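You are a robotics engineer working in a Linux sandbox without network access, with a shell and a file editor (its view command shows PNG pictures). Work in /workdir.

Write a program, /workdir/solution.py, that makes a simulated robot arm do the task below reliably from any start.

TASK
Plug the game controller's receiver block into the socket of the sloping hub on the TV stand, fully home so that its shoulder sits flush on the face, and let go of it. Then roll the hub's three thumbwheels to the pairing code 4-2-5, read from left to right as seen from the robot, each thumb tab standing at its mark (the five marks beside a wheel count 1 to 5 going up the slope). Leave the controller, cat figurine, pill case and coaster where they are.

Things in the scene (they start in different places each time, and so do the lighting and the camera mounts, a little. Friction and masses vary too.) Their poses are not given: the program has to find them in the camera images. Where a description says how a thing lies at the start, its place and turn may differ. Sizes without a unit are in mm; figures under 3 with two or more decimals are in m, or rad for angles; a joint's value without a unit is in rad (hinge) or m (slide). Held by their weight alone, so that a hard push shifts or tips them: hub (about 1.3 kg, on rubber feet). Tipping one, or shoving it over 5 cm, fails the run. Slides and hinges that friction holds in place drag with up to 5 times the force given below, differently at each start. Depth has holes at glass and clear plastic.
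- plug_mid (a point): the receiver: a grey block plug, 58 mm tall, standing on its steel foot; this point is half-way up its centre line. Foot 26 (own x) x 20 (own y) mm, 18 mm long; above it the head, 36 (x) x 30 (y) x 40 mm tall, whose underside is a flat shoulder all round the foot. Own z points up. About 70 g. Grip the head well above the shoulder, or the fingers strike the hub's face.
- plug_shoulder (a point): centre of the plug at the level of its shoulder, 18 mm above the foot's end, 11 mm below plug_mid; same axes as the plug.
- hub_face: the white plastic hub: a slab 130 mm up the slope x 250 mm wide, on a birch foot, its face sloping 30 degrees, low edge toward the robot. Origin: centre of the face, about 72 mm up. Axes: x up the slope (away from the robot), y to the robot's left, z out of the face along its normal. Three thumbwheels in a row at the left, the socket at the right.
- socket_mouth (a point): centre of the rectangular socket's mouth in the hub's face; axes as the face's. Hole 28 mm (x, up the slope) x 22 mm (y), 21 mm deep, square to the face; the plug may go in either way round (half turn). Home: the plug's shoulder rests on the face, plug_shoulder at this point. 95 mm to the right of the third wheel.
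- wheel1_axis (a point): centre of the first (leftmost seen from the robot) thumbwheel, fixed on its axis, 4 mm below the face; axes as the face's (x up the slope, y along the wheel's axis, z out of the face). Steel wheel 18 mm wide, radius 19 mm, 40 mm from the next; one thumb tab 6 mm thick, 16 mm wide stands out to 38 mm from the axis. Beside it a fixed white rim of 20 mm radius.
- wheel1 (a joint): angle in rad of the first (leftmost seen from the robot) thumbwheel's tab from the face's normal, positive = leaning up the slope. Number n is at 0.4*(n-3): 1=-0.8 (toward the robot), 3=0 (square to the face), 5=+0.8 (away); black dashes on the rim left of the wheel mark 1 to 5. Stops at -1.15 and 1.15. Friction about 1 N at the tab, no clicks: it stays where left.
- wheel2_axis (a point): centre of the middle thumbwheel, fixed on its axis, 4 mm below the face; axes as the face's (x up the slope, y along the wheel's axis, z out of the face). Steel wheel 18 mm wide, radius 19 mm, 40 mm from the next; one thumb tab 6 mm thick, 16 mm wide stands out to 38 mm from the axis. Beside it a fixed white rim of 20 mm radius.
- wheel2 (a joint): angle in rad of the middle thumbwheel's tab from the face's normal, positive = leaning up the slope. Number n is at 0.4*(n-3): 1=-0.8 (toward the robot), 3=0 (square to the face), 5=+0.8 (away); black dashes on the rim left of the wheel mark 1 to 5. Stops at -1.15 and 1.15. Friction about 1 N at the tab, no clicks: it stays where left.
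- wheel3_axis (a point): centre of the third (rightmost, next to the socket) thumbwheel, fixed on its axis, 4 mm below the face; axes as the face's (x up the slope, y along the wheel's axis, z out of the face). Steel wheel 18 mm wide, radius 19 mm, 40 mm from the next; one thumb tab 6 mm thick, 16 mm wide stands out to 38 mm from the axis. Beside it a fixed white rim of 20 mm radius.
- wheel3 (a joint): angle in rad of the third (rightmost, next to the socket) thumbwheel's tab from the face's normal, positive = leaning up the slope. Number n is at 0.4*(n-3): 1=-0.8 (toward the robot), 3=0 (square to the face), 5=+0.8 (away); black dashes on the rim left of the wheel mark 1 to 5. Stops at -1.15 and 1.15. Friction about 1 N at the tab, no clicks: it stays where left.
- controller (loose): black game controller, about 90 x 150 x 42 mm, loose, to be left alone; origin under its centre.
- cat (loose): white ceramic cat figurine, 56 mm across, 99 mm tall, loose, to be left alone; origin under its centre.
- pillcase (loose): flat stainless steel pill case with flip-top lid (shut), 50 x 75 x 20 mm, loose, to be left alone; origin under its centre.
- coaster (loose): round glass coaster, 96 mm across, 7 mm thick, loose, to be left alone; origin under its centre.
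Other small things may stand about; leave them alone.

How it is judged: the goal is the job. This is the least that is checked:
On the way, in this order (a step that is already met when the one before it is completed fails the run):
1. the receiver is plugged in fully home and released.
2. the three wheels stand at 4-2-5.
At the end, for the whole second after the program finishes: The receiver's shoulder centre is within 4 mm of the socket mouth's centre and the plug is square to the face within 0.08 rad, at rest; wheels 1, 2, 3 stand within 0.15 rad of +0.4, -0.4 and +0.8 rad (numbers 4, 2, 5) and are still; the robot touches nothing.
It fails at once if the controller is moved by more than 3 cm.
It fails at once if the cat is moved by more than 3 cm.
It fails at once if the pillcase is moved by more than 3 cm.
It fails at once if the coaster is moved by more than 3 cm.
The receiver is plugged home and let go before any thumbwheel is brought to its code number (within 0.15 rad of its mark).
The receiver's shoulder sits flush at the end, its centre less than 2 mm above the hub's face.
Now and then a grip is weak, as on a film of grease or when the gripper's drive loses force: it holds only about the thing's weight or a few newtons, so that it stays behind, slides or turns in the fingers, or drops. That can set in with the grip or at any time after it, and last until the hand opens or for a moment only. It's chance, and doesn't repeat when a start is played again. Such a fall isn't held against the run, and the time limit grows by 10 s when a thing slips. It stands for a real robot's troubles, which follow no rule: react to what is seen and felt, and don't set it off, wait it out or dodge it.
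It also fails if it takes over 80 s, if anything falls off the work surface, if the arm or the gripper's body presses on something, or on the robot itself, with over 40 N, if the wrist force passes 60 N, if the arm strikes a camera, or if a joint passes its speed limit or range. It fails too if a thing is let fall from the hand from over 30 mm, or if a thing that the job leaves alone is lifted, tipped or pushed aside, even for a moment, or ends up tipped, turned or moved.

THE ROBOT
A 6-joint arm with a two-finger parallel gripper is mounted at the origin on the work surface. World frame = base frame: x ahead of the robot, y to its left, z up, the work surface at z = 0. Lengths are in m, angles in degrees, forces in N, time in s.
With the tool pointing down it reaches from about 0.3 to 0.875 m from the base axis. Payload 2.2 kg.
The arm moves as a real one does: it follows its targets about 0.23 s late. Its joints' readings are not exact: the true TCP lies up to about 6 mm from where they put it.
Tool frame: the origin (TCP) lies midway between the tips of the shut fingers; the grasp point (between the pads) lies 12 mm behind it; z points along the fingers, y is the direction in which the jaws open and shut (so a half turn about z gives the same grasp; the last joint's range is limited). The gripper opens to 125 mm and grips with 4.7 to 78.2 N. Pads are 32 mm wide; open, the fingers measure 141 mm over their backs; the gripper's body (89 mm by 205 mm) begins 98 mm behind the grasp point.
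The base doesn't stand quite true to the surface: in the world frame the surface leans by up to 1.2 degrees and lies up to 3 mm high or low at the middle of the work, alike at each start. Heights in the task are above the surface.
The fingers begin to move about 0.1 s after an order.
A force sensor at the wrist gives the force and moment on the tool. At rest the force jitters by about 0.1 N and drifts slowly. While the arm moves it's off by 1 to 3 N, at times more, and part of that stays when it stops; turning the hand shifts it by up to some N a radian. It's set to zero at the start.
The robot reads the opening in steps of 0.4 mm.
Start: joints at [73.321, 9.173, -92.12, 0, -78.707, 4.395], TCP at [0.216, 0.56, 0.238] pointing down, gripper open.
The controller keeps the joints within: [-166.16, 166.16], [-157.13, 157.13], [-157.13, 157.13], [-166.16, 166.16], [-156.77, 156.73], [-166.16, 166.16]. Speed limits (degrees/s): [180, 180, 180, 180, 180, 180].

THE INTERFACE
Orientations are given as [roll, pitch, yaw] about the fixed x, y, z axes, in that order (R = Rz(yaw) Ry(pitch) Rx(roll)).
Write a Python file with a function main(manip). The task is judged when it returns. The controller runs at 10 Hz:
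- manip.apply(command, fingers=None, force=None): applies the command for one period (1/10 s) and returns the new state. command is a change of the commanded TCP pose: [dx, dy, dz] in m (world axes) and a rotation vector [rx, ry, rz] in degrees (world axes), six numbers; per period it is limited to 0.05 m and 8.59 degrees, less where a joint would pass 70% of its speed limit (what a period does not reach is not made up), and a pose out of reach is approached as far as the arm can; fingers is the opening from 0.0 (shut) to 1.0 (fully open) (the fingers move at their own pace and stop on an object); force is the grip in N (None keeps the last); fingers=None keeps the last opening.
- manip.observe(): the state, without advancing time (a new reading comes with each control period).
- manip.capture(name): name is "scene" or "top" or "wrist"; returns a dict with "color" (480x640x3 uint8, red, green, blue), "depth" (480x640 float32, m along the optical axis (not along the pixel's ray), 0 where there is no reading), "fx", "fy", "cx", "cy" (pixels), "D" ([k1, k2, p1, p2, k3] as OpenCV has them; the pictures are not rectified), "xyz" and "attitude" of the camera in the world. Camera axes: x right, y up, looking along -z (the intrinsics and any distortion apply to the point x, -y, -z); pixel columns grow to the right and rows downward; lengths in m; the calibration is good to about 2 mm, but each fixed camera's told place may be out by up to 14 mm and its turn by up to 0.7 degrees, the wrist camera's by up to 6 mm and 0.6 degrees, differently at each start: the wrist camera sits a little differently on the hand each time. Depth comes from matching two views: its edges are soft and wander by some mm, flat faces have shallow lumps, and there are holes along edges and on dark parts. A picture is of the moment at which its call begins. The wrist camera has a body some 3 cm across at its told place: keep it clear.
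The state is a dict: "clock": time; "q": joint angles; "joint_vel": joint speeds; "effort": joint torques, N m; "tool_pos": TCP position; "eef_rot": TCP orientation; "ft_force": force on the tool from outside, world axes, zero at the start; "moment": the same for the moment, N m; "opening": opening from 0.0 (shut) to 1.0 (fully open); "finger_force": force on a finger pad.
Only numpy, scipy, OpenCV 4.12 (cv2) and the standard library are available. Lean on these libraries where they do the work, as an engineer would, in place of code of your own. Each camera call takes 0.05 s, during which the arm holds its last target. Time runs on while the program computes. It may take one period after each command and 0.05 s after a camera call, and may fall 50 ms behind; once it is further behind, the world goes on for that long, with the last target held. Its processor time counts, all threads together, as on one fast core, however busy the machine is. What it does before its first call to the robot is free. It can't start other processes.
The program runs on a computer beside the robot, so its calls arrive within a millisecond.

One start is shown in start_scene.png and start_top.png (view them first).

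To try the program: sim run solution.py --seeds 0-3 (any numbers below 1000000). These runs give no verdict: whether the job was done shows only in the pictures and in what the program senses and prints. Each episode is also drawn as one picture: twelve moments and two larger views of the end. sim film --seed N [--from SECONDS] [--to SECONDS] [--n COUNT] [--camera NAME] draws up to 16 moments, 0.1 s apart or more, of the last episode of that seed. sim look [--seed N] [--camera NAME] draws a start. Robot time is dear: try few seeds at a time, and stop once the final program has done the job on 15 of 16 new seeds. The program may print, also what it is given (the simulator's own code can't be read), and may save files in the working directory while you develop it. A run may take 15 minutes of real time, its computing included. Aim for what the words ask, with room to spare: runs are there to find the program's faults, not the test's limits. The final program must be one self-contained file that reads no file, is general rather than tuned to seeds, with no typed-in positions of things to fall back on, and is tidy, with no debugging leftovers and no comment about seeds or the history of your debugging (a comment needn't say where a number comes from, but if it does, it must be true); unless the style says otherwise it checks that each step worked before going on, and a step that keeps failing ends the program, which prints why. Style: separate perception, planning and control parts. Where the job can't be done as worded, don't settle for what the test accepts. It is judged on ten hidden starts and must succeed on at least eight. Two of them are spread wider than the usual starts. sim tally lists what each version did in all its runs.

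View /workdir/start_scene.png

View /workdir/start_top.png

```bash
cd /workdir; ls -la; sim --help; sim run --help; sim look --help; sim film --help; nproc; python3 -c "import cv2,scipy,numpy;print(cv2.__version__,scipy.__version__,numpy.__version__)"; python3 -c "import matplotlib"
```

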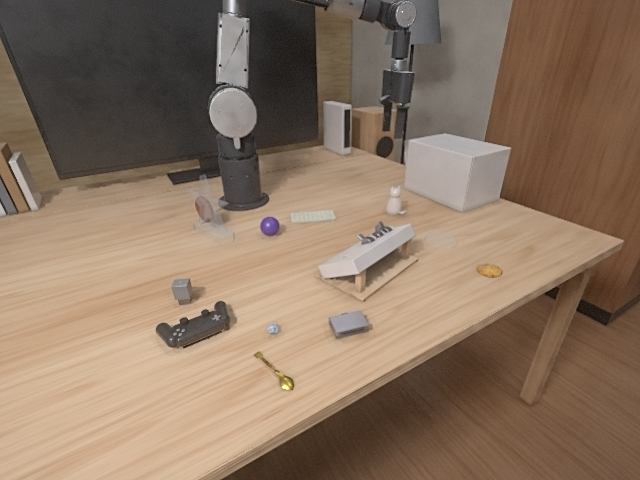

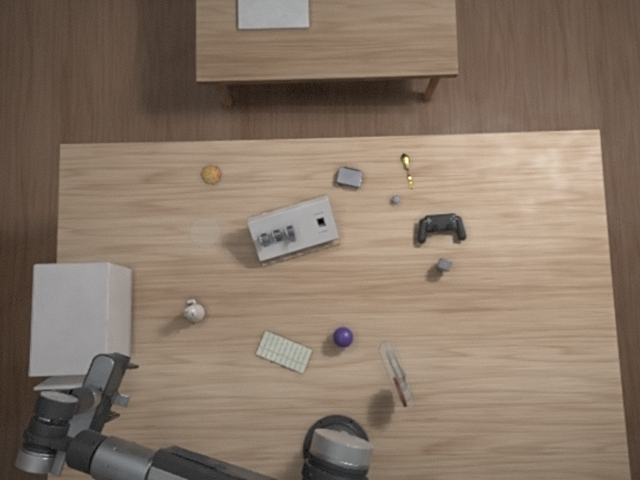

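```text
total 760
drwxr-xr-x  3 agent agent   4096 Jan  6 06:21 .
drwxr-xr-x 23 root  root    4096 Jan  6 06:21 ..
drwxr-xr-x  2 agent agent   4096 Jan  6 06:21 pics
-rw-r--r--  1 agent agent 383201 Jan  1  1970 start_scene.png
-rw-r--r--  1 agent agent 379833 Jan  1  1970 start_top.png
usage: sim [-h] {run,look,film,tally} ...

positional arguments:
  {run,look,film,tally}

options:
  -h, --help            show this help message and exit
usage: sim run [-h] [--seeds SEEDS] [--film] program

positional arguments:
  program

options:
  -h, --help     show this help message and exit
  --seeds SEEDS
  --film
usage: sim look [-h] [--seed SEED] [--camera CAMERA]

options:
  -h, --help       show this help message and exit
  --seed SEED
  --camera CAMERA
usage: sim film [-h] [--seed SEED] [--from START] [--to STOP] [--n N]
                [--camera CAMERA]

options:
  -h, --help       show this help message and exit
  --seed SEED
  --from START
  --to STOP
  --n N
  --camera CAMERA
4
4.12.0 1.16.1 2.3.5
Traceback (most recent call last):
  File "<string>", line 1, in <module>
    import matplotlib
ModuleNotFoundError: No module named 'matplotlib'
```

```bash
cd /workdir; for s in 0 1 2 3 4 5; do sim look --seed $s --camera top; done; sim look --seed 0 --camera wrist; sim look --seed 0; ls pics; sim tally
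```

```bash
cd /workdir; mkdir -p data; cat > probe0.py <<'E'
import numpy as np, pickle, time
def main(manip):
    s=manip.observe(); print(s)
    d={n:manip.capture(n) for n in ("scene","top","wrist")}
    for n in d: print(n,{k:v for k,v in d[n].items() if k not in("color","depth")})
    d['s']=s
    pickle.dump(d,open('data/start_%d.pkl'%(time.time()*1000),'wb'))
E
sim run probe0.py --seeds 0-0; ls data pics
```

```text
picture: /workdir/pics/look_1.png
picture: /workdir/pics/look_2.png
picture: /workdir/pics/look_3.png
picture: /workdir/pics/look_4.png
picture: /workdir/pics/look_5.png
picture: /workdir/pics/look_6.png
picture: /workdir/pics/look_7.png
picture: /workdir/pics/look_8.png
look_1.png
look_2.png
look_3.png
look_4.png
look_5.png
look_6.png
look_7.png
look_8.png
no runs yet
```

```text
seed 0: ran (1.45 s)
  peaks (forces smoothed over 0.04 s; joint_speed as a share of its limit): {'wrist_N': 0.14, 'joint_speed': 0.0}
  printed:
    {'clock': 0.0, 'q': array([ 73.31526845,   9.54592485, -92.12459123,   0.13133552,
           -78.70610314,   4.3940011 ]), 'joint_vel': array([ 0.0919053 , -0.04823308, -0.11003466, -0.03153908, -0.08855464,
           -0.02407093]), 'effort': array([ 5.78670629e-01, -4.05821364e+01,  3.37844482e+01, -1.75716737e+00,
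           -2.94277377e-02,  1.12263956e-02]), 'tool_pos': array([0.21471984, 0.55942708, 0.23441775]), 'eef_rot': array([-179.90061199,    0.38539544,   68.89545734]), 'ft_force': array([0., 0., 0.]), 'moment': array([-5.31191242e-05, -7.47403048e-04,  4.52111877e-04]), 'finger_force': 0.0, 'opening': 0.9990083173384516}
    scene {'fx': 350.1849131105669, 'fy': 350.1849131105669, 'cx': 325.89962711937346, 'cy': 244.16217959739956, 'D': array([0.01312105, 0.        , 0.        , 0.        , 0.        ]), 'xyz': array([ 1.26760107, -0.39238083,  0.53442087]), 'attitude': array([59.49223715, -1.38028425, 59.63965328])}
    top {'fx': 634.4176247987152, 'fy': 634.4176247987152, 'cx': 325.80686277108873, 'cy': 241.67792637481196, 'D': array([0.06102945, 0.        , 0.        , 0.        , 0.        ]), 'xyz': array([ 0.34758522, -0.02264525,  1.95904899]), 'attitude': array([  8.08395562,   0.72839014, -90.74095446])}
    wrist {'fx': 486.4955827807022, 'fy': 486.4955827807022, 'cx': 315.7037765621352, 'cy': 244.89260635074922, 'D': array([-0.01455856,  0.        ,  0.        ,  0.        ,  0.        ]), 'xyz': array([0.24073959, 0.63562529, 0.43837286]), 'attitude': array([-1.47482388e+01, -1.01532756e-02, -2.11489394e+01])}
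1 run
data:
start_1799216554817.pkl

pics:
look_1.png
look_2.png
look_3.png
look_4.png
look_5.png
look_6.png
look_7.png
look_8.png
```

```bash
cd /workdir; python3 -c "
import cv2,numpy as np
I=[cv2.imread('pics/look_%d.png'%i) for i in range(1,9)]
print([i.shape for i in I])
cv2.imwrite('m.png',np.vstack([np.hstack(I[0:3]),np.hstack(I[3:6])]))
import pickle,glob
d=pickle.load(open(glob.glob('data/start*')[0],'rb'))
r=[]
for n in ('scene','top','wrist'):
    z=d[n]['depth'];lo,hi=np.percentile(z[z>0],[2,70 if n!='wrist' else 98])
    v=cv2.applyColorMap(np.uint8(np.clip((z-lo)/(hi-lo),0,1)*255),cv2.COLORMAP_TURBO);v[z==0]=0
    r.append(np.vstack([d[n]['color'][...,::-1],v]))
cv2.imwrite('m2.png',np.hstack(r))
"
```

View /workdir/m.png

View /workdir/m2.png

```text
[(480, 640, 3), (480, 640, 3), (480, 640, 3), (480, 640, 3), (480, 640, 3), (480, 640, 3), (480, 640, 3), (480, 640, 3)]
```

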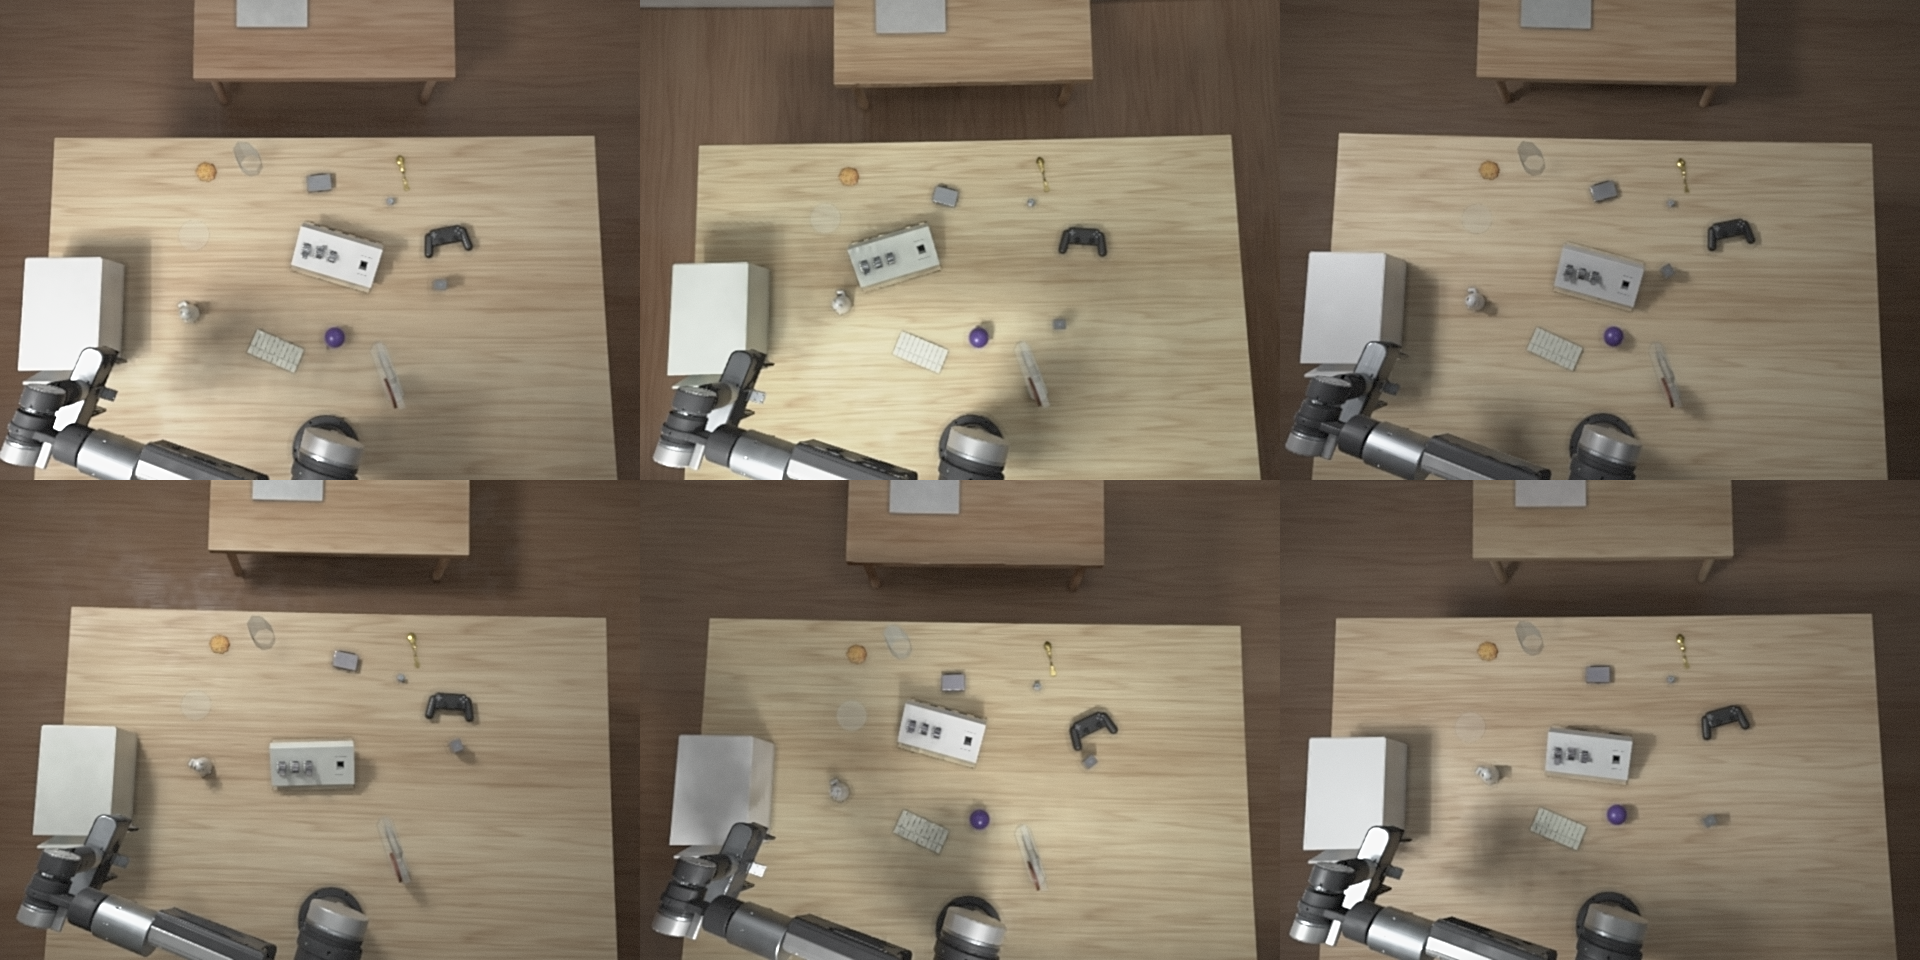

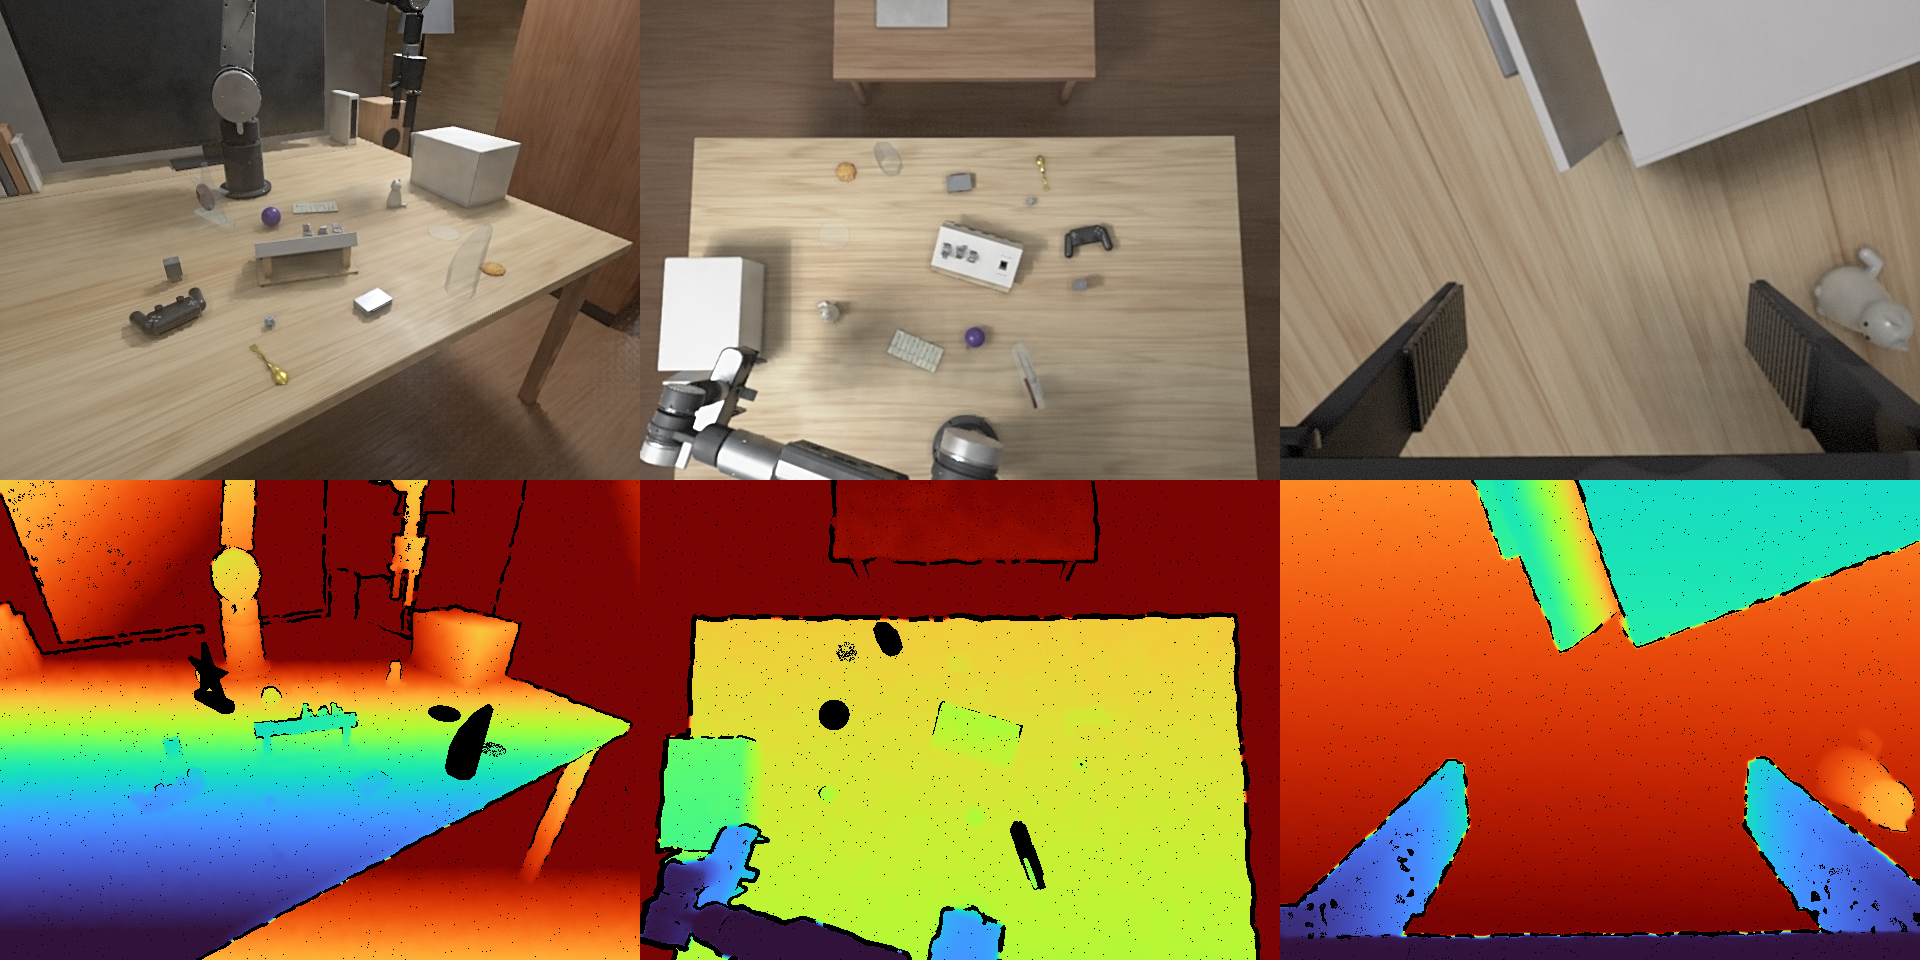

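```bash
cd /workdir; cat > u.py <<'E'
import numpy as np, cv2, pickle, glob
from scipy.spatial.transform import Rotation as Rot
np.set_printoptions(precision=4,suppress=True,linewidth=150)
def R_(a): return Rot.from_euler('xyz',a,degrees=True).as_matrix()
def rays(c):
    u,v=np.meshgrid(np.arange(640.),np.arange(480.))
    K=np.array([[c['fx'],0,c['cx']],[0,c['fy'],c['cy']],[0,0,1]])
    n=cv2.undistortPoints(np.stack([u,v],-1).reshape(-1,1,2),K,c['D']).reshape(480,640,2)
    return np.dstack([n[...,0],-n[...,1],-np.ones((480,640))])
def cloud(c):
    P=(rays(c)*c['depth'][...,None])@R_(c['attitude']).T+c['xyz']
    P[c['depth']==0]=np.nan
    return P
def cmap(z,lo,hi):
    v=cv2.applyColorMap(np.uint8(np.clip(np.nan_to_num((z-lo)/(hi-lo)),0,1)*255),cv2.COLORMAP_TURBO);v[np.isnan(z)]=0
    return v
E
python3 -c "
from u import *
d=pickle.load(open(glob.glob('data/start*')[0],'rb'))
s=d['s'];Rt=R_(s['eef_rot']);w=d['wrist']
print(Rt.T@(w['xyz']-s['tool_pos']),Rt.T@R_(w['attitude']))
P=cloud(d['top'])
for uv in [(439,285),(337,257),(363,265),(320,252),(390,375),(248,158),(335,337),(450,380),(70,310)]: print(uv,P[uv[1],uv[0]])
a=cv2.resize(cmap(P[130:420,150:520,2],-.02,.12),None,fx=2.5,fy=2.5,interpolation=0)
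P=cloud(d['scene'])
b=cv2.resize(cmap(P[130:420,110:480,2],-.02,.12),None,fx=2.5,fy=2.5,interpolation=0)
cv2.imwrite('m.png',np.hstack([a,b]))
"
```

View /workdir/m.png

```text
[ 0.0791 -0.0035 -0.2045] [[-0.0008  0.9687  0.2481]
 [ 1.      0.0012 -0.0017]
 [-0.0019  0.2481 -0.9687]]
(439, 285) [ 0.4818 -0.3367  0.0665]
(337, 257) [ 0.5679 -0.035   0.082 ]
(363, 265) [ 0.5463 -0.1133  0.0493]
(320, 252) [0.5824 0.0153 0.0922]
(390, 375) [nan nan nan]
(248, 158) [nan nan nan]
(335, 337) [ 0.3327 -0.0255  0.0655]
(450, 380) [ 0.2015 -0.368   0.0047]
(70, 310) [0.4184 0.6976 0.2083]
```

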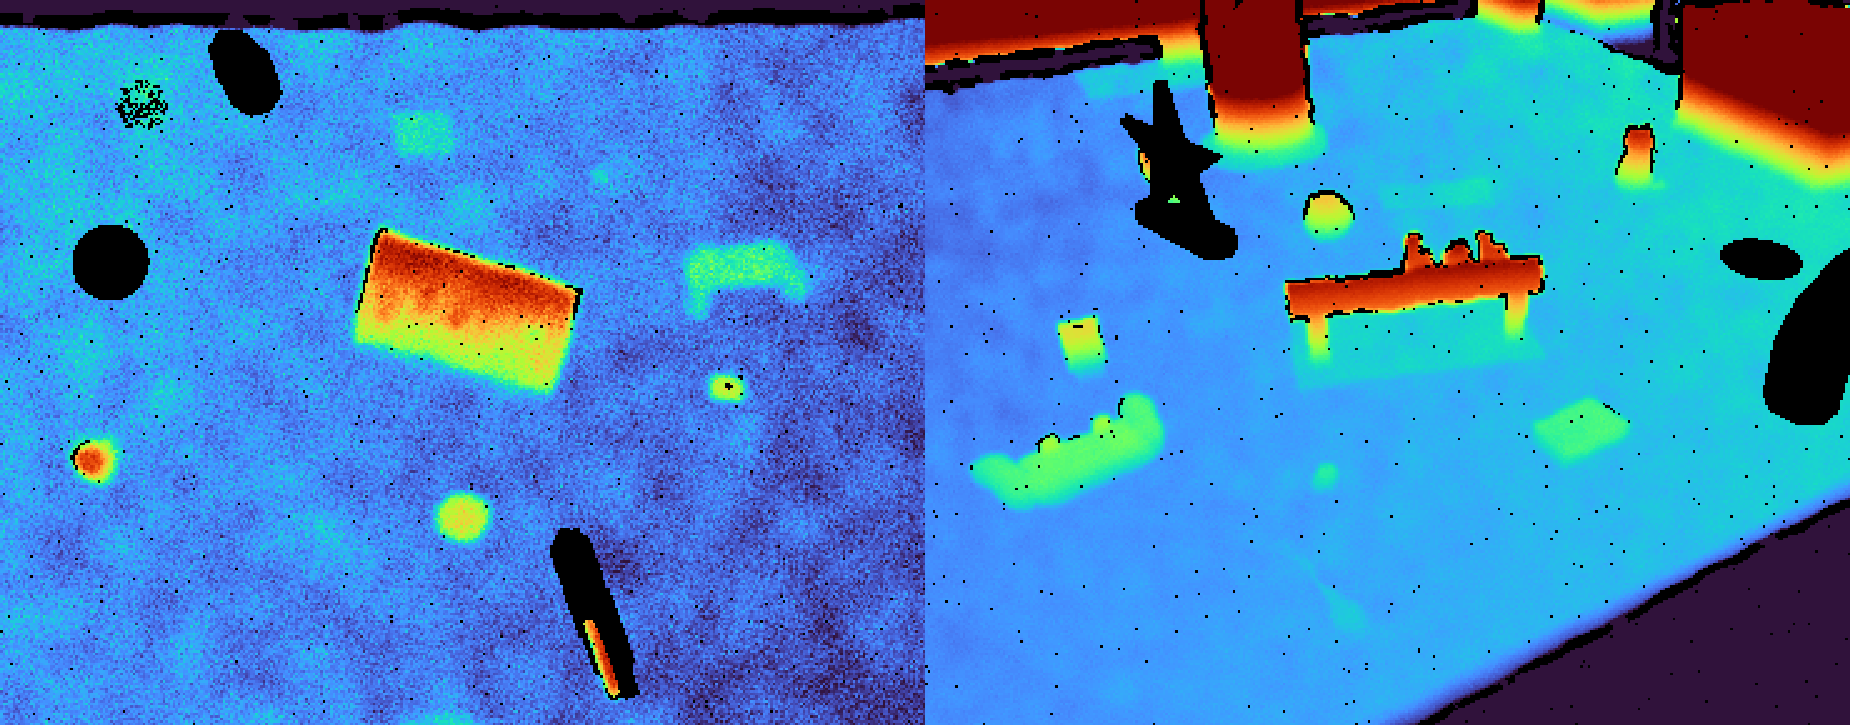

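```bash
cd /workdir; cat > probe1.py <<'E'
import numpy as np, pickle, time
from scipy.spatial.transform import Rotation as Rot
def main(manip):
    s=manip.observe(); log=[]; caps={}
    st={'p':s['tool_pos'].copy(),'R':Rot.from_euler('xyz',s['eef_rot'],degrees=True)}
    def step(p,R,f=None):
        s=manip.apply(np.r_[p-st['p'],(R*st['R'].inv()).as_rotvec(degrees=True)],f,20); st['p']=p;st['R']=R
        log.append((p,R.as_matrix(),s))
    def go(p,R,f=None,hold=8):
        p=np.array(p);p0,R0=st['p'],st['R'];rv=(R*R0.inv()).as_rotvec()
        n=int(max(np.linalg.norm(p-p0)/.025,np.degrees(np.linalg.norm(rv))/4.5,4))+1
        for i in range(1,n+1):
            t=i/n;t=t*t*(3-2*t); step(p0+(p-p0)*t,Rot.from_rotvec(rv*t)*R0,f)
        for i in range(hold): step(p,R,f)
    def cap(k): caps[k]=(manip.observe(),manip.capture('wrist'))
    down=lambda yaw,tilt=0: Rot.from_euler('z',yaw,degrees=True)*Rot.from_euler('y',-tilt,degrees=True)*Rot.from_euler('x',180,degrees=True)
    cap('start')
    go([.3,.45,.3],down(50),hold=0)
    H=Rot.from_euler('z',-17.5,degrees=True)*Rot.from_euler('y',-30,degrees=True); c=np.array([.568,-.035,.072])
    go(c+H.apply([-.03,0,.17]),down(-17.5,30),0.0); cap('hubfar')
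    go(c+H.apply([-.04,.05,.07]),down(-17.5,30),0.0); cap('wheels'); cap('wheels_b')
    go(c+H.apply([-.04,-.08,.07]),down(-17.5,30),0.24); cap('socket')
    go(c+H.apply([-.0,.05,.09]),down(-17.5,5),0.0); cap('wheels_v')
    go([.46,-.337,.17],down(-17.5),.5); cap('plug')
    go([.482,-.337,.11],down(-80),.5); cap('plug2')
    pickle.dump((caps,log),open('data/p1.pkl','wb'))
E
sim run probe1.py --seeds 0-0; python3 -c "
from u import *
caps,log=pickle.load(open('data/p1.pkl','rb'))
r=[]
for k,(s,w) in caps.items():
    Rt=R_(s['eef_rot']);print(k,Rt.T@(w['xyz']-s['tool_pos']),Rot.from_matrix(Rt.T@R_(w['attitude'])).as_euler('xyz',degrees=True),s['q'],s['opening'])
    if k in('start','wheels_b'):continue
    z=w['depth'].copy();z[z==0]=np.nan
    r.append((w['color'][...,::-1],cmap(z,.15,.4)))
cv2.imwrite('m.png',np.vstack([np.hstack([a[0] for a in r[:3]]),np.hstack([a[0] for a in r[3:]])]))
cv2.imwrite('m2.png',np.vstack([np.hstack([a[1] for a in r[:3]]),np.hstack([a[1] for a in r[3:]])]))
for p,R,s in log: print('%.2f'%s['clock'],(s['tool_pos']-p)*1000,Rot.from_matrix(R_(s['eef_rot'])@R.T).as_rotvec(degrees=True).round(2),s['ft_force'].round(2),round(s['opening'],3))
"
```

View /workdir/m.png

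View /workdir/m2.png

```text
seed 0: ran (13.8 s)
  peaks (forces smoothed over 0.04 s; joint_speed as a share of its limit): {'wrist_N': 2.47, 'joint_speed': 0.43}
seed 0 drawn, picture: /workdir/pics/film_2_0.png
1 run
start [ 0.0791 -0.0036 -0.2045] [165.6347   0.1065  90.0402] [ 73.3153   9.5459 -92.1246   0.1313 -78.7061   4.394 ] 0.9990083173384516
hubfar [ 0.0791 -0.0036 -0.2045] [165.6351   0.1066  90.0397] [  20.7077  -39.7179 -143.0972  -22.787   -54.1728   47.9622] 0.002991042866282789
wheels [ 0.0791 -0.0036 -0.2045] [165.6355   0.106   90.0398] [  22.241   -20.0436 -142.2951  -31.8809  -37.9413   61.7682] 0.002991042866282789
wheels_b [ 0.0791 -0.0036 -0.2045] [165.6349   0.1066  90.0402] [  22.243   -20.0315 -142.2934  -31.8827  -37.9385   61.7705] 0.002991042866282789
socket [ 0.0791 -0.0036 -0.2045] [165.635    0.1065  90.0398] [   2.7605  -30.628  -147.725   -17.7304  -35.426    32.1943] 0.2392834293026231
wheels_v [ 0.0791 -0.0036 -0.2045] [165.6348   0.1066  90.04  ] [   9.5172   -0.2779 -111.9274   -2.8365  -63.5952   28.1544] 0.002991042866282789
plug [ 0.0791 -0.0036 -0.2045] [165.635    0.1063  90.0402] [ -31.4813    7.1038 -101.4352    0.0114  -71.0631  -14.0394] 0.4995041586692258
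plug2 [ 0.0791 -0.0036 -0.2045] [165.6351   0.1064  90.0399] [ -30.149    12.8998 -101.6573   -0.3914  -65.2607   49.9779] 0.4995041586692258
0.15 [-4.6973  6.0724 -3.6129] [-0.01  0.01  1.04] [ 0.04  0.11 -0.1 ] 0.999
0.25 [-15.7649  20.9052 -11.1728] [0.09 0.03 3.41] [-0.74  1.27 -1.32] 0.999
0.35 [-26.0066  35.1429 -17.2753] [ 0.18 -0.05  5.79] [-0.84  3.13  0.51] 0.999
0.45 [-32.4501  43.7607 -21.7135] [ 0.16 -0.09  7.36] [-0.29  0.96  0.27] 0.999
0.55 [-33.3738  46.2852 -22.05  ] [ 0.21 -0.18  7.8 ] [-0.27  0.98 -1.8 ] 0.999
0.65 [-28.7769  41.344  -18.2923] [ 0.27 -0.26  6.93] [-0.21  1.35  0.27] 0.999
0.75 [-18.1094  28.1528  -9.8897] [ 0.33 -0.37  4.68] [-0.99 -1.67  1.3 ] 0.999
0.85 [-8.1495 17.1999 -0.4511] [ 0.34 -0.25  2.71] [ 1.36 -1.97  1.06] 0.999
0.95 [-5.9213 17.9172  4.745 ] [0.16 0.33 2.59] [ 0.25 -0.87  0.24] 0.864
1.05 [-8.6346 24.1335  7.2718] [-0.27  1.19  3.55] [-0.09  0.28  0.16] 0.652
1.15 [-11.7775  33.3793   9.76  ] [-0.52  1.9   4.87] [ 0.67  0.91 -0.13] 0.434
1.25 [-14.9457  42.6029  12.4899] [-0.72  2.54  6.2 ] [-0.27  0.72  0.38] 0.212
1.35 [-17.8425  50.9385  14.8288] [-0.9   3.1   7.42] [-0.37  1.42 -1.42] 0.036
1.45 [-20.2684  58.017   16.8438] [-1.05  3.58  8.46] [ 0.02 -0.74 -0.06] 0.003
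1.55 [-22.1902  63.7177  18.5003] [-1.18  3.95  9.3 ] [0.07 1.3  0.38] 0.003
1.65 [-23.5927  68.0077  19.7614] [-1.27  4.23  9.93] [0.69 1.37 1.21] 0.003
1.75 [-24.4819  70.8756  20.5905] [-1.34  4.42 10.35] [ 0.2   1.17 -0.52] 0.003
1.85 [-24.8538  72.3395  20.9868] [-1.37  4.5  10.56] [ 1.41 -0.4  -0.51] 0.003
1.95 [-24.7115  72.3916  20.9596] [-1.37  4.49 10.55] [ 2.25 -0.21 -0.62] 0.003
2.05 [-24.0672  71.0123  20.531 ] [-1.35  4.38 10.32] [ 2.23 -0.32  0.3 ] 0.003
2.15 [-22.9394  68.1775  19.7311] [-1.29  4.17  9.87] [-0.42  0.39 -0.56] 0.003
2.25 [-21.3508  63.83    18.5899] [-1.22  3.87  9.2 ] [ 0.99 -0.8   1.2 ] 0.003
2.35 [-19.3265  57.9456  17.1346] [-1.13  3.47  8.31] [ 0.71 -0.9  -0.46] 0.003
2.45 [-16.8839  50.4964  15.3826] [-1.02  2.99  7.2 ] [ 0.34  0.08 -0.4 ] 0.003
2.55 [-14.0229  41.4913  13.3313] [-0.88  2.41  5.88] [ 0.56 -1.15 -0.07] 0.003
2.65 [-10.7168  30.9423  10.9841] [-0.71  1.74  4.35] [ 1.06 -1.24  0.02] 0.003
2.75 [-6.9235 18.8954  8.3265] [-0.51  0.97  2.62] [ 1.01 -0.5  -0.82] 0.003
2.85 [-3.2401  9.1237  6.394 ] [-0.33  0.27  1.21] [ 0.71 -2.06  0.1 ] 0.003
2.95 [-0.6836  4.4236  5.943 ] [-0.23 -0.16  0.52] [ 1.05 -0.75  0.64] 0.003
3.05 [0.3013 2.4995 5.2057] [-0.19 -0.29  0.23] [ 0.9  -0.87  0.12] 0.003
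3.15 [0.7222 1.7048 4.7054] [-0.19 -0.32  0.12] [ 0.9  -0.8  -0.49] 0.003
3.25 [0.8982 1.2906 4.4248] [-0.2  -0.33  0.07] [ 0.78 -0.86  0.37] 0.003
3.35 [0.9563 1.0129 4.2499] [-0.2  -0.34  0.04] [ 0.54 -0.81  0.53] 0.003
3.45 [0.9788 0.8032 4.1607] [-0.21 -0.34  0.01] [ 0.41 -0.67  0.17] 0.003
3.55 [0.989  0.6614 4.1196] [-0.21 -0.34 -0.  ] [ 0.45 -0.69  0.29] 0.003
3.70 [-4.4718 -3.0765 13.6132] [-0.2  -0.36 -0.04] [-0.36 -0.88  0.48] 0.003
3.80 [-14.8732 -10.9069  34.1442] [-0.15 -0.54 -0.14] [-0.37 -1.72  1.96] 0.003
3.90 [-23.3092 -17.4521  51.0418] [-0.15 -0.67 -0.23] [-0.16 -1.73  0.68] 0.003
4.00 [-25.2162 -19.5837  54.9193] [-0.24 -0.64 -0.28] [-0.53  0.1   1.11] 0.003
4.10 [-19.9739 -16.1681  39.6377] [-0.42 -0.29 -0.3 ] [ 1.25 -1.3  -0.69] 0.003
4.20 [-11.1447  -9.784   19.3254] [-0.52  0.   -0.24] [ 2.04 -0.81 -0.29] 0.003
4.30 [-6.0435 -5.6315  7.779 ] [-0.51  0.14 -0.17] [ 1.11 -0.56 -0.89] 0.003
4.40 [-2.9192 -3.129   4.118 ] [-0.41  0.02 -0.15] [-0.24 -0.49 -0.54] 0.003
4.50 [-0.187  -1.0943  4.706 ] [-0.28 -0.26 -0.08] [ 0.91 -0.65  0.35] 0.003
4.60 [ 0.8357 -0.1461  5.019 ] [-0.21 -0.38 -0.06] [ 0.66 -0.51  0.33] 0.003
4.70 [1.0476 0.2352 4.8402] [-0.19 -0.39 -0.04] [ 0.08 -0.59  0.4 ] 0.003
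4.80 [1.0955 0.4093 4.6172] [-0.19 -0.39 -0.03] [ 0.33 -0.66  0.06] 0.003
4.90 [1.0751 0.4701 4.4113] [-0.2  -0.37 -0.03] [ 0.36 -0.66  0.14] 0.003
5.10 [3.9397 9.6887 4.2012] [-0.21 -0.35 -0.01] [ 0.02 -0.81 -0.06] 0.003
5.20 [11.6835 30.8814  5.3638] [-0.25 -0.45  0.27] [0.93 0.22 0.02] 0.141
5.30 [17.6733 49.7651  5.4019] [-0.24 -0.41  0.35] [ 1.72  0.67 -0.53] 0.227
5.40 [20.5635 59.2284  5.127 ] [-0.26 -0.31  0.35] [-0.15  1.14 -1.31] 0.239
5.50 [19.8255 56.1343  5.2298] [-0.25 -0.26  0.25] [-0.53 -1.45  0.29] 0.239
5.60 [14.4184 39.0314  5.2319] [-0.23 -0.23  0.06] [-0.09 -1.52  0.86] 0.239
5.70 [ 7.8904 18.851   5.3221] [-0.23 -0.28 -0.14] [ 0.04 -2.48  0.68] 0.239
5.80 [4.2887 7.7649 5.4749] [-0.24 -0.35 -0.19] [ 0.33 -1.57  0.25] 0.239
5.90 [2.8462 3.3472 5.4631] [-0.25 -0.39 -0.11] [ 0.49 -1.72  0.69] 0.239
6.00 [2.0039 2.002  4.8648] [-0.24 -0.37 -0.01] [ 1.03 -0.47  0.51] 0.239
6.10 [1.4961 1.5483 4.3552] [-0.24 -0.33  0.04] [ 0.54 -0.01  0.18] 0.239
6.20 [1.2968 1.2867 4.174 ] [-0.23 -0.33  0.06] [ 0.67 -0.37  0.13] 0.239
6.30 [1.1796 1.0497 4.1039] [-0.23 -0.33  0.04] [ 0.46 -0.56 -0.03] 0.239
6.40 [1.104  0.8388 4.0808] [-0.22 -0.33  0.02] [ 0.57 -0.55  0.01] 0.239
6.55 [-3.6062 -7.8762  1.2451] [-0.75 -2.09 -0.  ] [ 0.22 -0.99  0.45] 0.239
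6.65 [-16.174  -27.4242  -6.8223] [-1.92 -5.62 -0.17] [-0.8  -2.25 -1.27] 0.105
6.75 [-26.1451 -45.9954 -12.2463] [-3.06 -9.16 -0.25] [-1.08 -2.29 -0.26] 0.012
6.85 [-30.1294 -56.6862 -13.8773] [ -3.72 -11.21  -0.31] [ 0.77 -1.84  1.17] 0.003
6.95 [-26.8645 -55.3355 -11.9112] [ -3.64 -10.95  -0.35] [-0.24 -0.92  1.35] 0.003
7.05 [-16.4506 -39.8436  -6.9397] [-2.68 -8.   -0.33] [ 1.49 -0.85  1.81] 0.003
7.15 [ -5.3602 -20.4909  -2.3355] [-1.48 -4.32 -0.25] [2.66 1.1  2.16] 0.003
7.25 [-0.5474 -9.3434 -0.6886] [-0.8  -2.1  -0.16] [ 1.31  0.16 -0.77] 0.003
7.35 [ 0.3586 -4.3212  0.1191] [-0.49 -1.   -0.1 ] [ 1.62 -0.39  0.33] 0.003
7.45 [ 0.1163 -2.0442  1.6173] [-0.35 -0.56 -0.06] [ 0.75 -0.56 -0.24] 0.003
7.55 [ 0.5085 -0.8669  3.1456] [-0.27 -0.47 -0.03] [ 0.98 -0.33  0.15] 0.003
7.65 [ 0.6951 -0.2326  3.8361] [-0.23 -0.42 -0.01] [ 0.75 -0.68 -0.11] 0.003
7.75 [0.7784 0.1016 4.029 ] [-0.22 -0.39  0.01] [ 0.68 -0.37 -0.42] 0.003
7.85 [0.8583 0.2814 4.0777] [-0.22 -0.37  0.01] [ 0.87 -0.5  -0.31] 0.003
8.00 [1.9407 5.0374 3.8137] [-0.23 -0.41  0.04] [ 0.9  -0.35 -0.16] 0.003
8.10 [ 4.5491 17.7492  3.045 ] [-0.25 -0.54  0.19] [1.14 1.14 0.09] 0.141
8.20 [ 8.4609 31.9131  2.6685] [-0.31 -0.75  0.25] [0.21 0.75 0.11] 0.35
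8.30 [11.9208 44.9101  2.4365] [-0.38 -0.98  0.23] [ 1.5   0.09 -0.01] 0.482
8.40 [14.3283 56.1514  1.5832] [-0.44 -1.09  0.19] [ 0.55 -0.04  0.74] 0.497
8.50 [16.8913 65.2463  1.2589] [-0.5  -1.24  0.17] [ 0.73  0.51 -0.13] 0.5
8.60 [18.6917 71.7205  0.8416] [-0.55 -1.33  0.15] [ 1.63 -1.11 -0.34] 0.5
8.70 [18.0652 75.7576 -0.783 ] [-0.56 -1.21  0.12] [ 0.18 -1.42 -0.45] 0.5
8.80 [19.1989 76.852   0.063 ] [-0.6  -1.34  0.09] [ 1.81 -0.06 -0.43] 0.5
8.90 [18.9349 75.2654  0.1975] [-0.61 -1.31  0.06] [ 0.62 -1.9  -0.52] 0.5
9.00 [17.9081 70.9014  0.3555] [-0.59 -1.24  0.02] [ 0.16 -2.09  1.01] 0.5
9.10 [16.1236 63.709   0.6453] [-0.56 -1.14 -0.02] [-0.34 -1.48 -0.28] 0.5
9.20 [13.5474 53.6898  1.0221] [-0.51 -0.99 -0.05] [ 0.7  -2.23 -0.7 ] 0.5
9.30 [10.2429 40.8242  1.5095] [-0.45 -0.81 -0.09] [ 0.13 -1.94 -0.72] 0.5
9.40 [ 6.282  25.1814  2.0991] [-0.36 -0.6  -0.13] [-0.73 -2.07  0.9 ] 0.5
9.50 [ 2.961  11.9374  2.6626] [-0.28 -0.42 -0.13] [-0.16 -1.57 -0.22] 0.5
9.60 [1.6607 5.4977 3.2669] [-0.24 -0.35 -0.05] [ 0.9  -1.77  0.73] 0.5
9.70 [1.4393 3.1725 3.7437] [-0.21 -0.35  0.04] [ 0.52 -1.19 -0.03] 0.5
9.80 [1.4408 2.2088 4.0189] [-0.2  -0.35  0.09] [ 0.56 -0.79 -0.16] 0.5
9.90 [1.4201 1.6875 4.1177] [-0.2  -0.35  0.11] [ 0.39 -0.66  0.01] 0.5
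10.00 [1.3259 1.3133 4.1134] [-0.2  -0.35  0.09] [ 0.59 -1.    0.05] 0.5
10.10 [1.228  1.0229 4.0924] [-0.2  -0.35  0.07] [ 0.48 -0.88  0.25] 0.5
10.20 [1.1438 0.8234 4.0732] [-0.2  -0.34  0.05] [ 0.52 -0.79  0.11] 0.5
10.35 [0.7495 0.6499 4.9295] [-0.2  -0.34  0.95] [ 0.63 -0.96  0.05] 0.5
10.45 [-0.1907  0.6769  7.1429] [-0.19 -0.32  3.08] [ 0.5  -0.2  -0.26] 0.5
10.55 [-1.6643  0.7193  9.9231] [-0.16 -0.25  5.68] [ 0.44 -0.43  0.53] 0.5
10.65 [-2.4245  0.1139 12.7107] [-0.2  -0.29  8.19] [ 0.97 -1.21  0.76] 0.5
10.75 [-3.0675 -0.4777 15.218 ] [-0.23 -0.32 10.34] [-0.1  -1.67  0.75] 0.5
10.85 [-3.2    -0.7975 17.3174] [-0.28 -0.34 12.04] [-0.11 -1.44 -0.45] 0.5
10.95 [-3.4603 -0.9588 18.5491] [-0.32 -0.31 13.21] [ 1.46 -1.53 -0.05] 0.5
11.05 [-3.7612 -0.8905 18.9139] [-0.32 -0.26 13.81] [ 1.69 -0.69  0.12] 0.5
11.15 [-3.7422 -0.8906 18.8213] [-0.33 -0.21 13.82] [-0.36 -0.93 -0.79] 0.5
11.25 [-3.5406 -0.8796 18.1501] [-0.34 -0.17 13.23] [ 0.32 -0.64  0.29] 0.5
11.35 [-3.1342 -0.8601 16.8949] [-0.34 -0.12 12.06] [-0.36 -1.21  0.2 ] 0.5
11.45 [-2.5935 -0.8049 15.0127] [-0.34 -0.07 10.3 ] [ 0.24 -1.77 -1.27] 0.5
11.55 [-1.943  -0.6796 12.4653] [-0.32 -0.02  7.94] [ 0.1  -1.12 -0.47] 0.5
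11.65 [-1.1007 -0.55    9.3475] [-0.3   0.02  4.99] [ 0.56 -1.33  0.58] 0.5
11.75 [-0.3636 -0.4352  6.654 ] [-0.29  0.05  2.41] [ 0.35 -2.15 -0.13] 0.5
11.85 [ 0.1515 -0.5129  5.3314] [-0.32  0.05  1.02] [-0.15 -1.72 -0.12] 0.5
11.95 [ 0.9312 -0.5181  5.128 ] [-0.38 -0.    0.41] [ 0.94 -1.42 -0.44] 0.5
12.05 [ 1.3765 -0.3348  5.0723] [-0.41 -0.03  0.17] [ 0.09 -1.38 -0.4 ] 0.5
12.15 [1.1772 0.1232 4.6106] [-0.4  -0.    0.08] [ 0.48 -1.32 -0.23] 0.5
12.25 [1.1307 0.3229 4.4187] [-0.4   0.01  0.05] [ 0.26 -1.04 -0.14] 0.5
12.35 [1.1195 0.4013 4.3268] [-0.4   0.01  0.04] [ 0.21 -1.14 -0.27] 0.5
12.45 [1.0991 0.4458 4.2138] [-0.4   0.02  0.04] [-0.11 -1.21  0.04] 0.5
```

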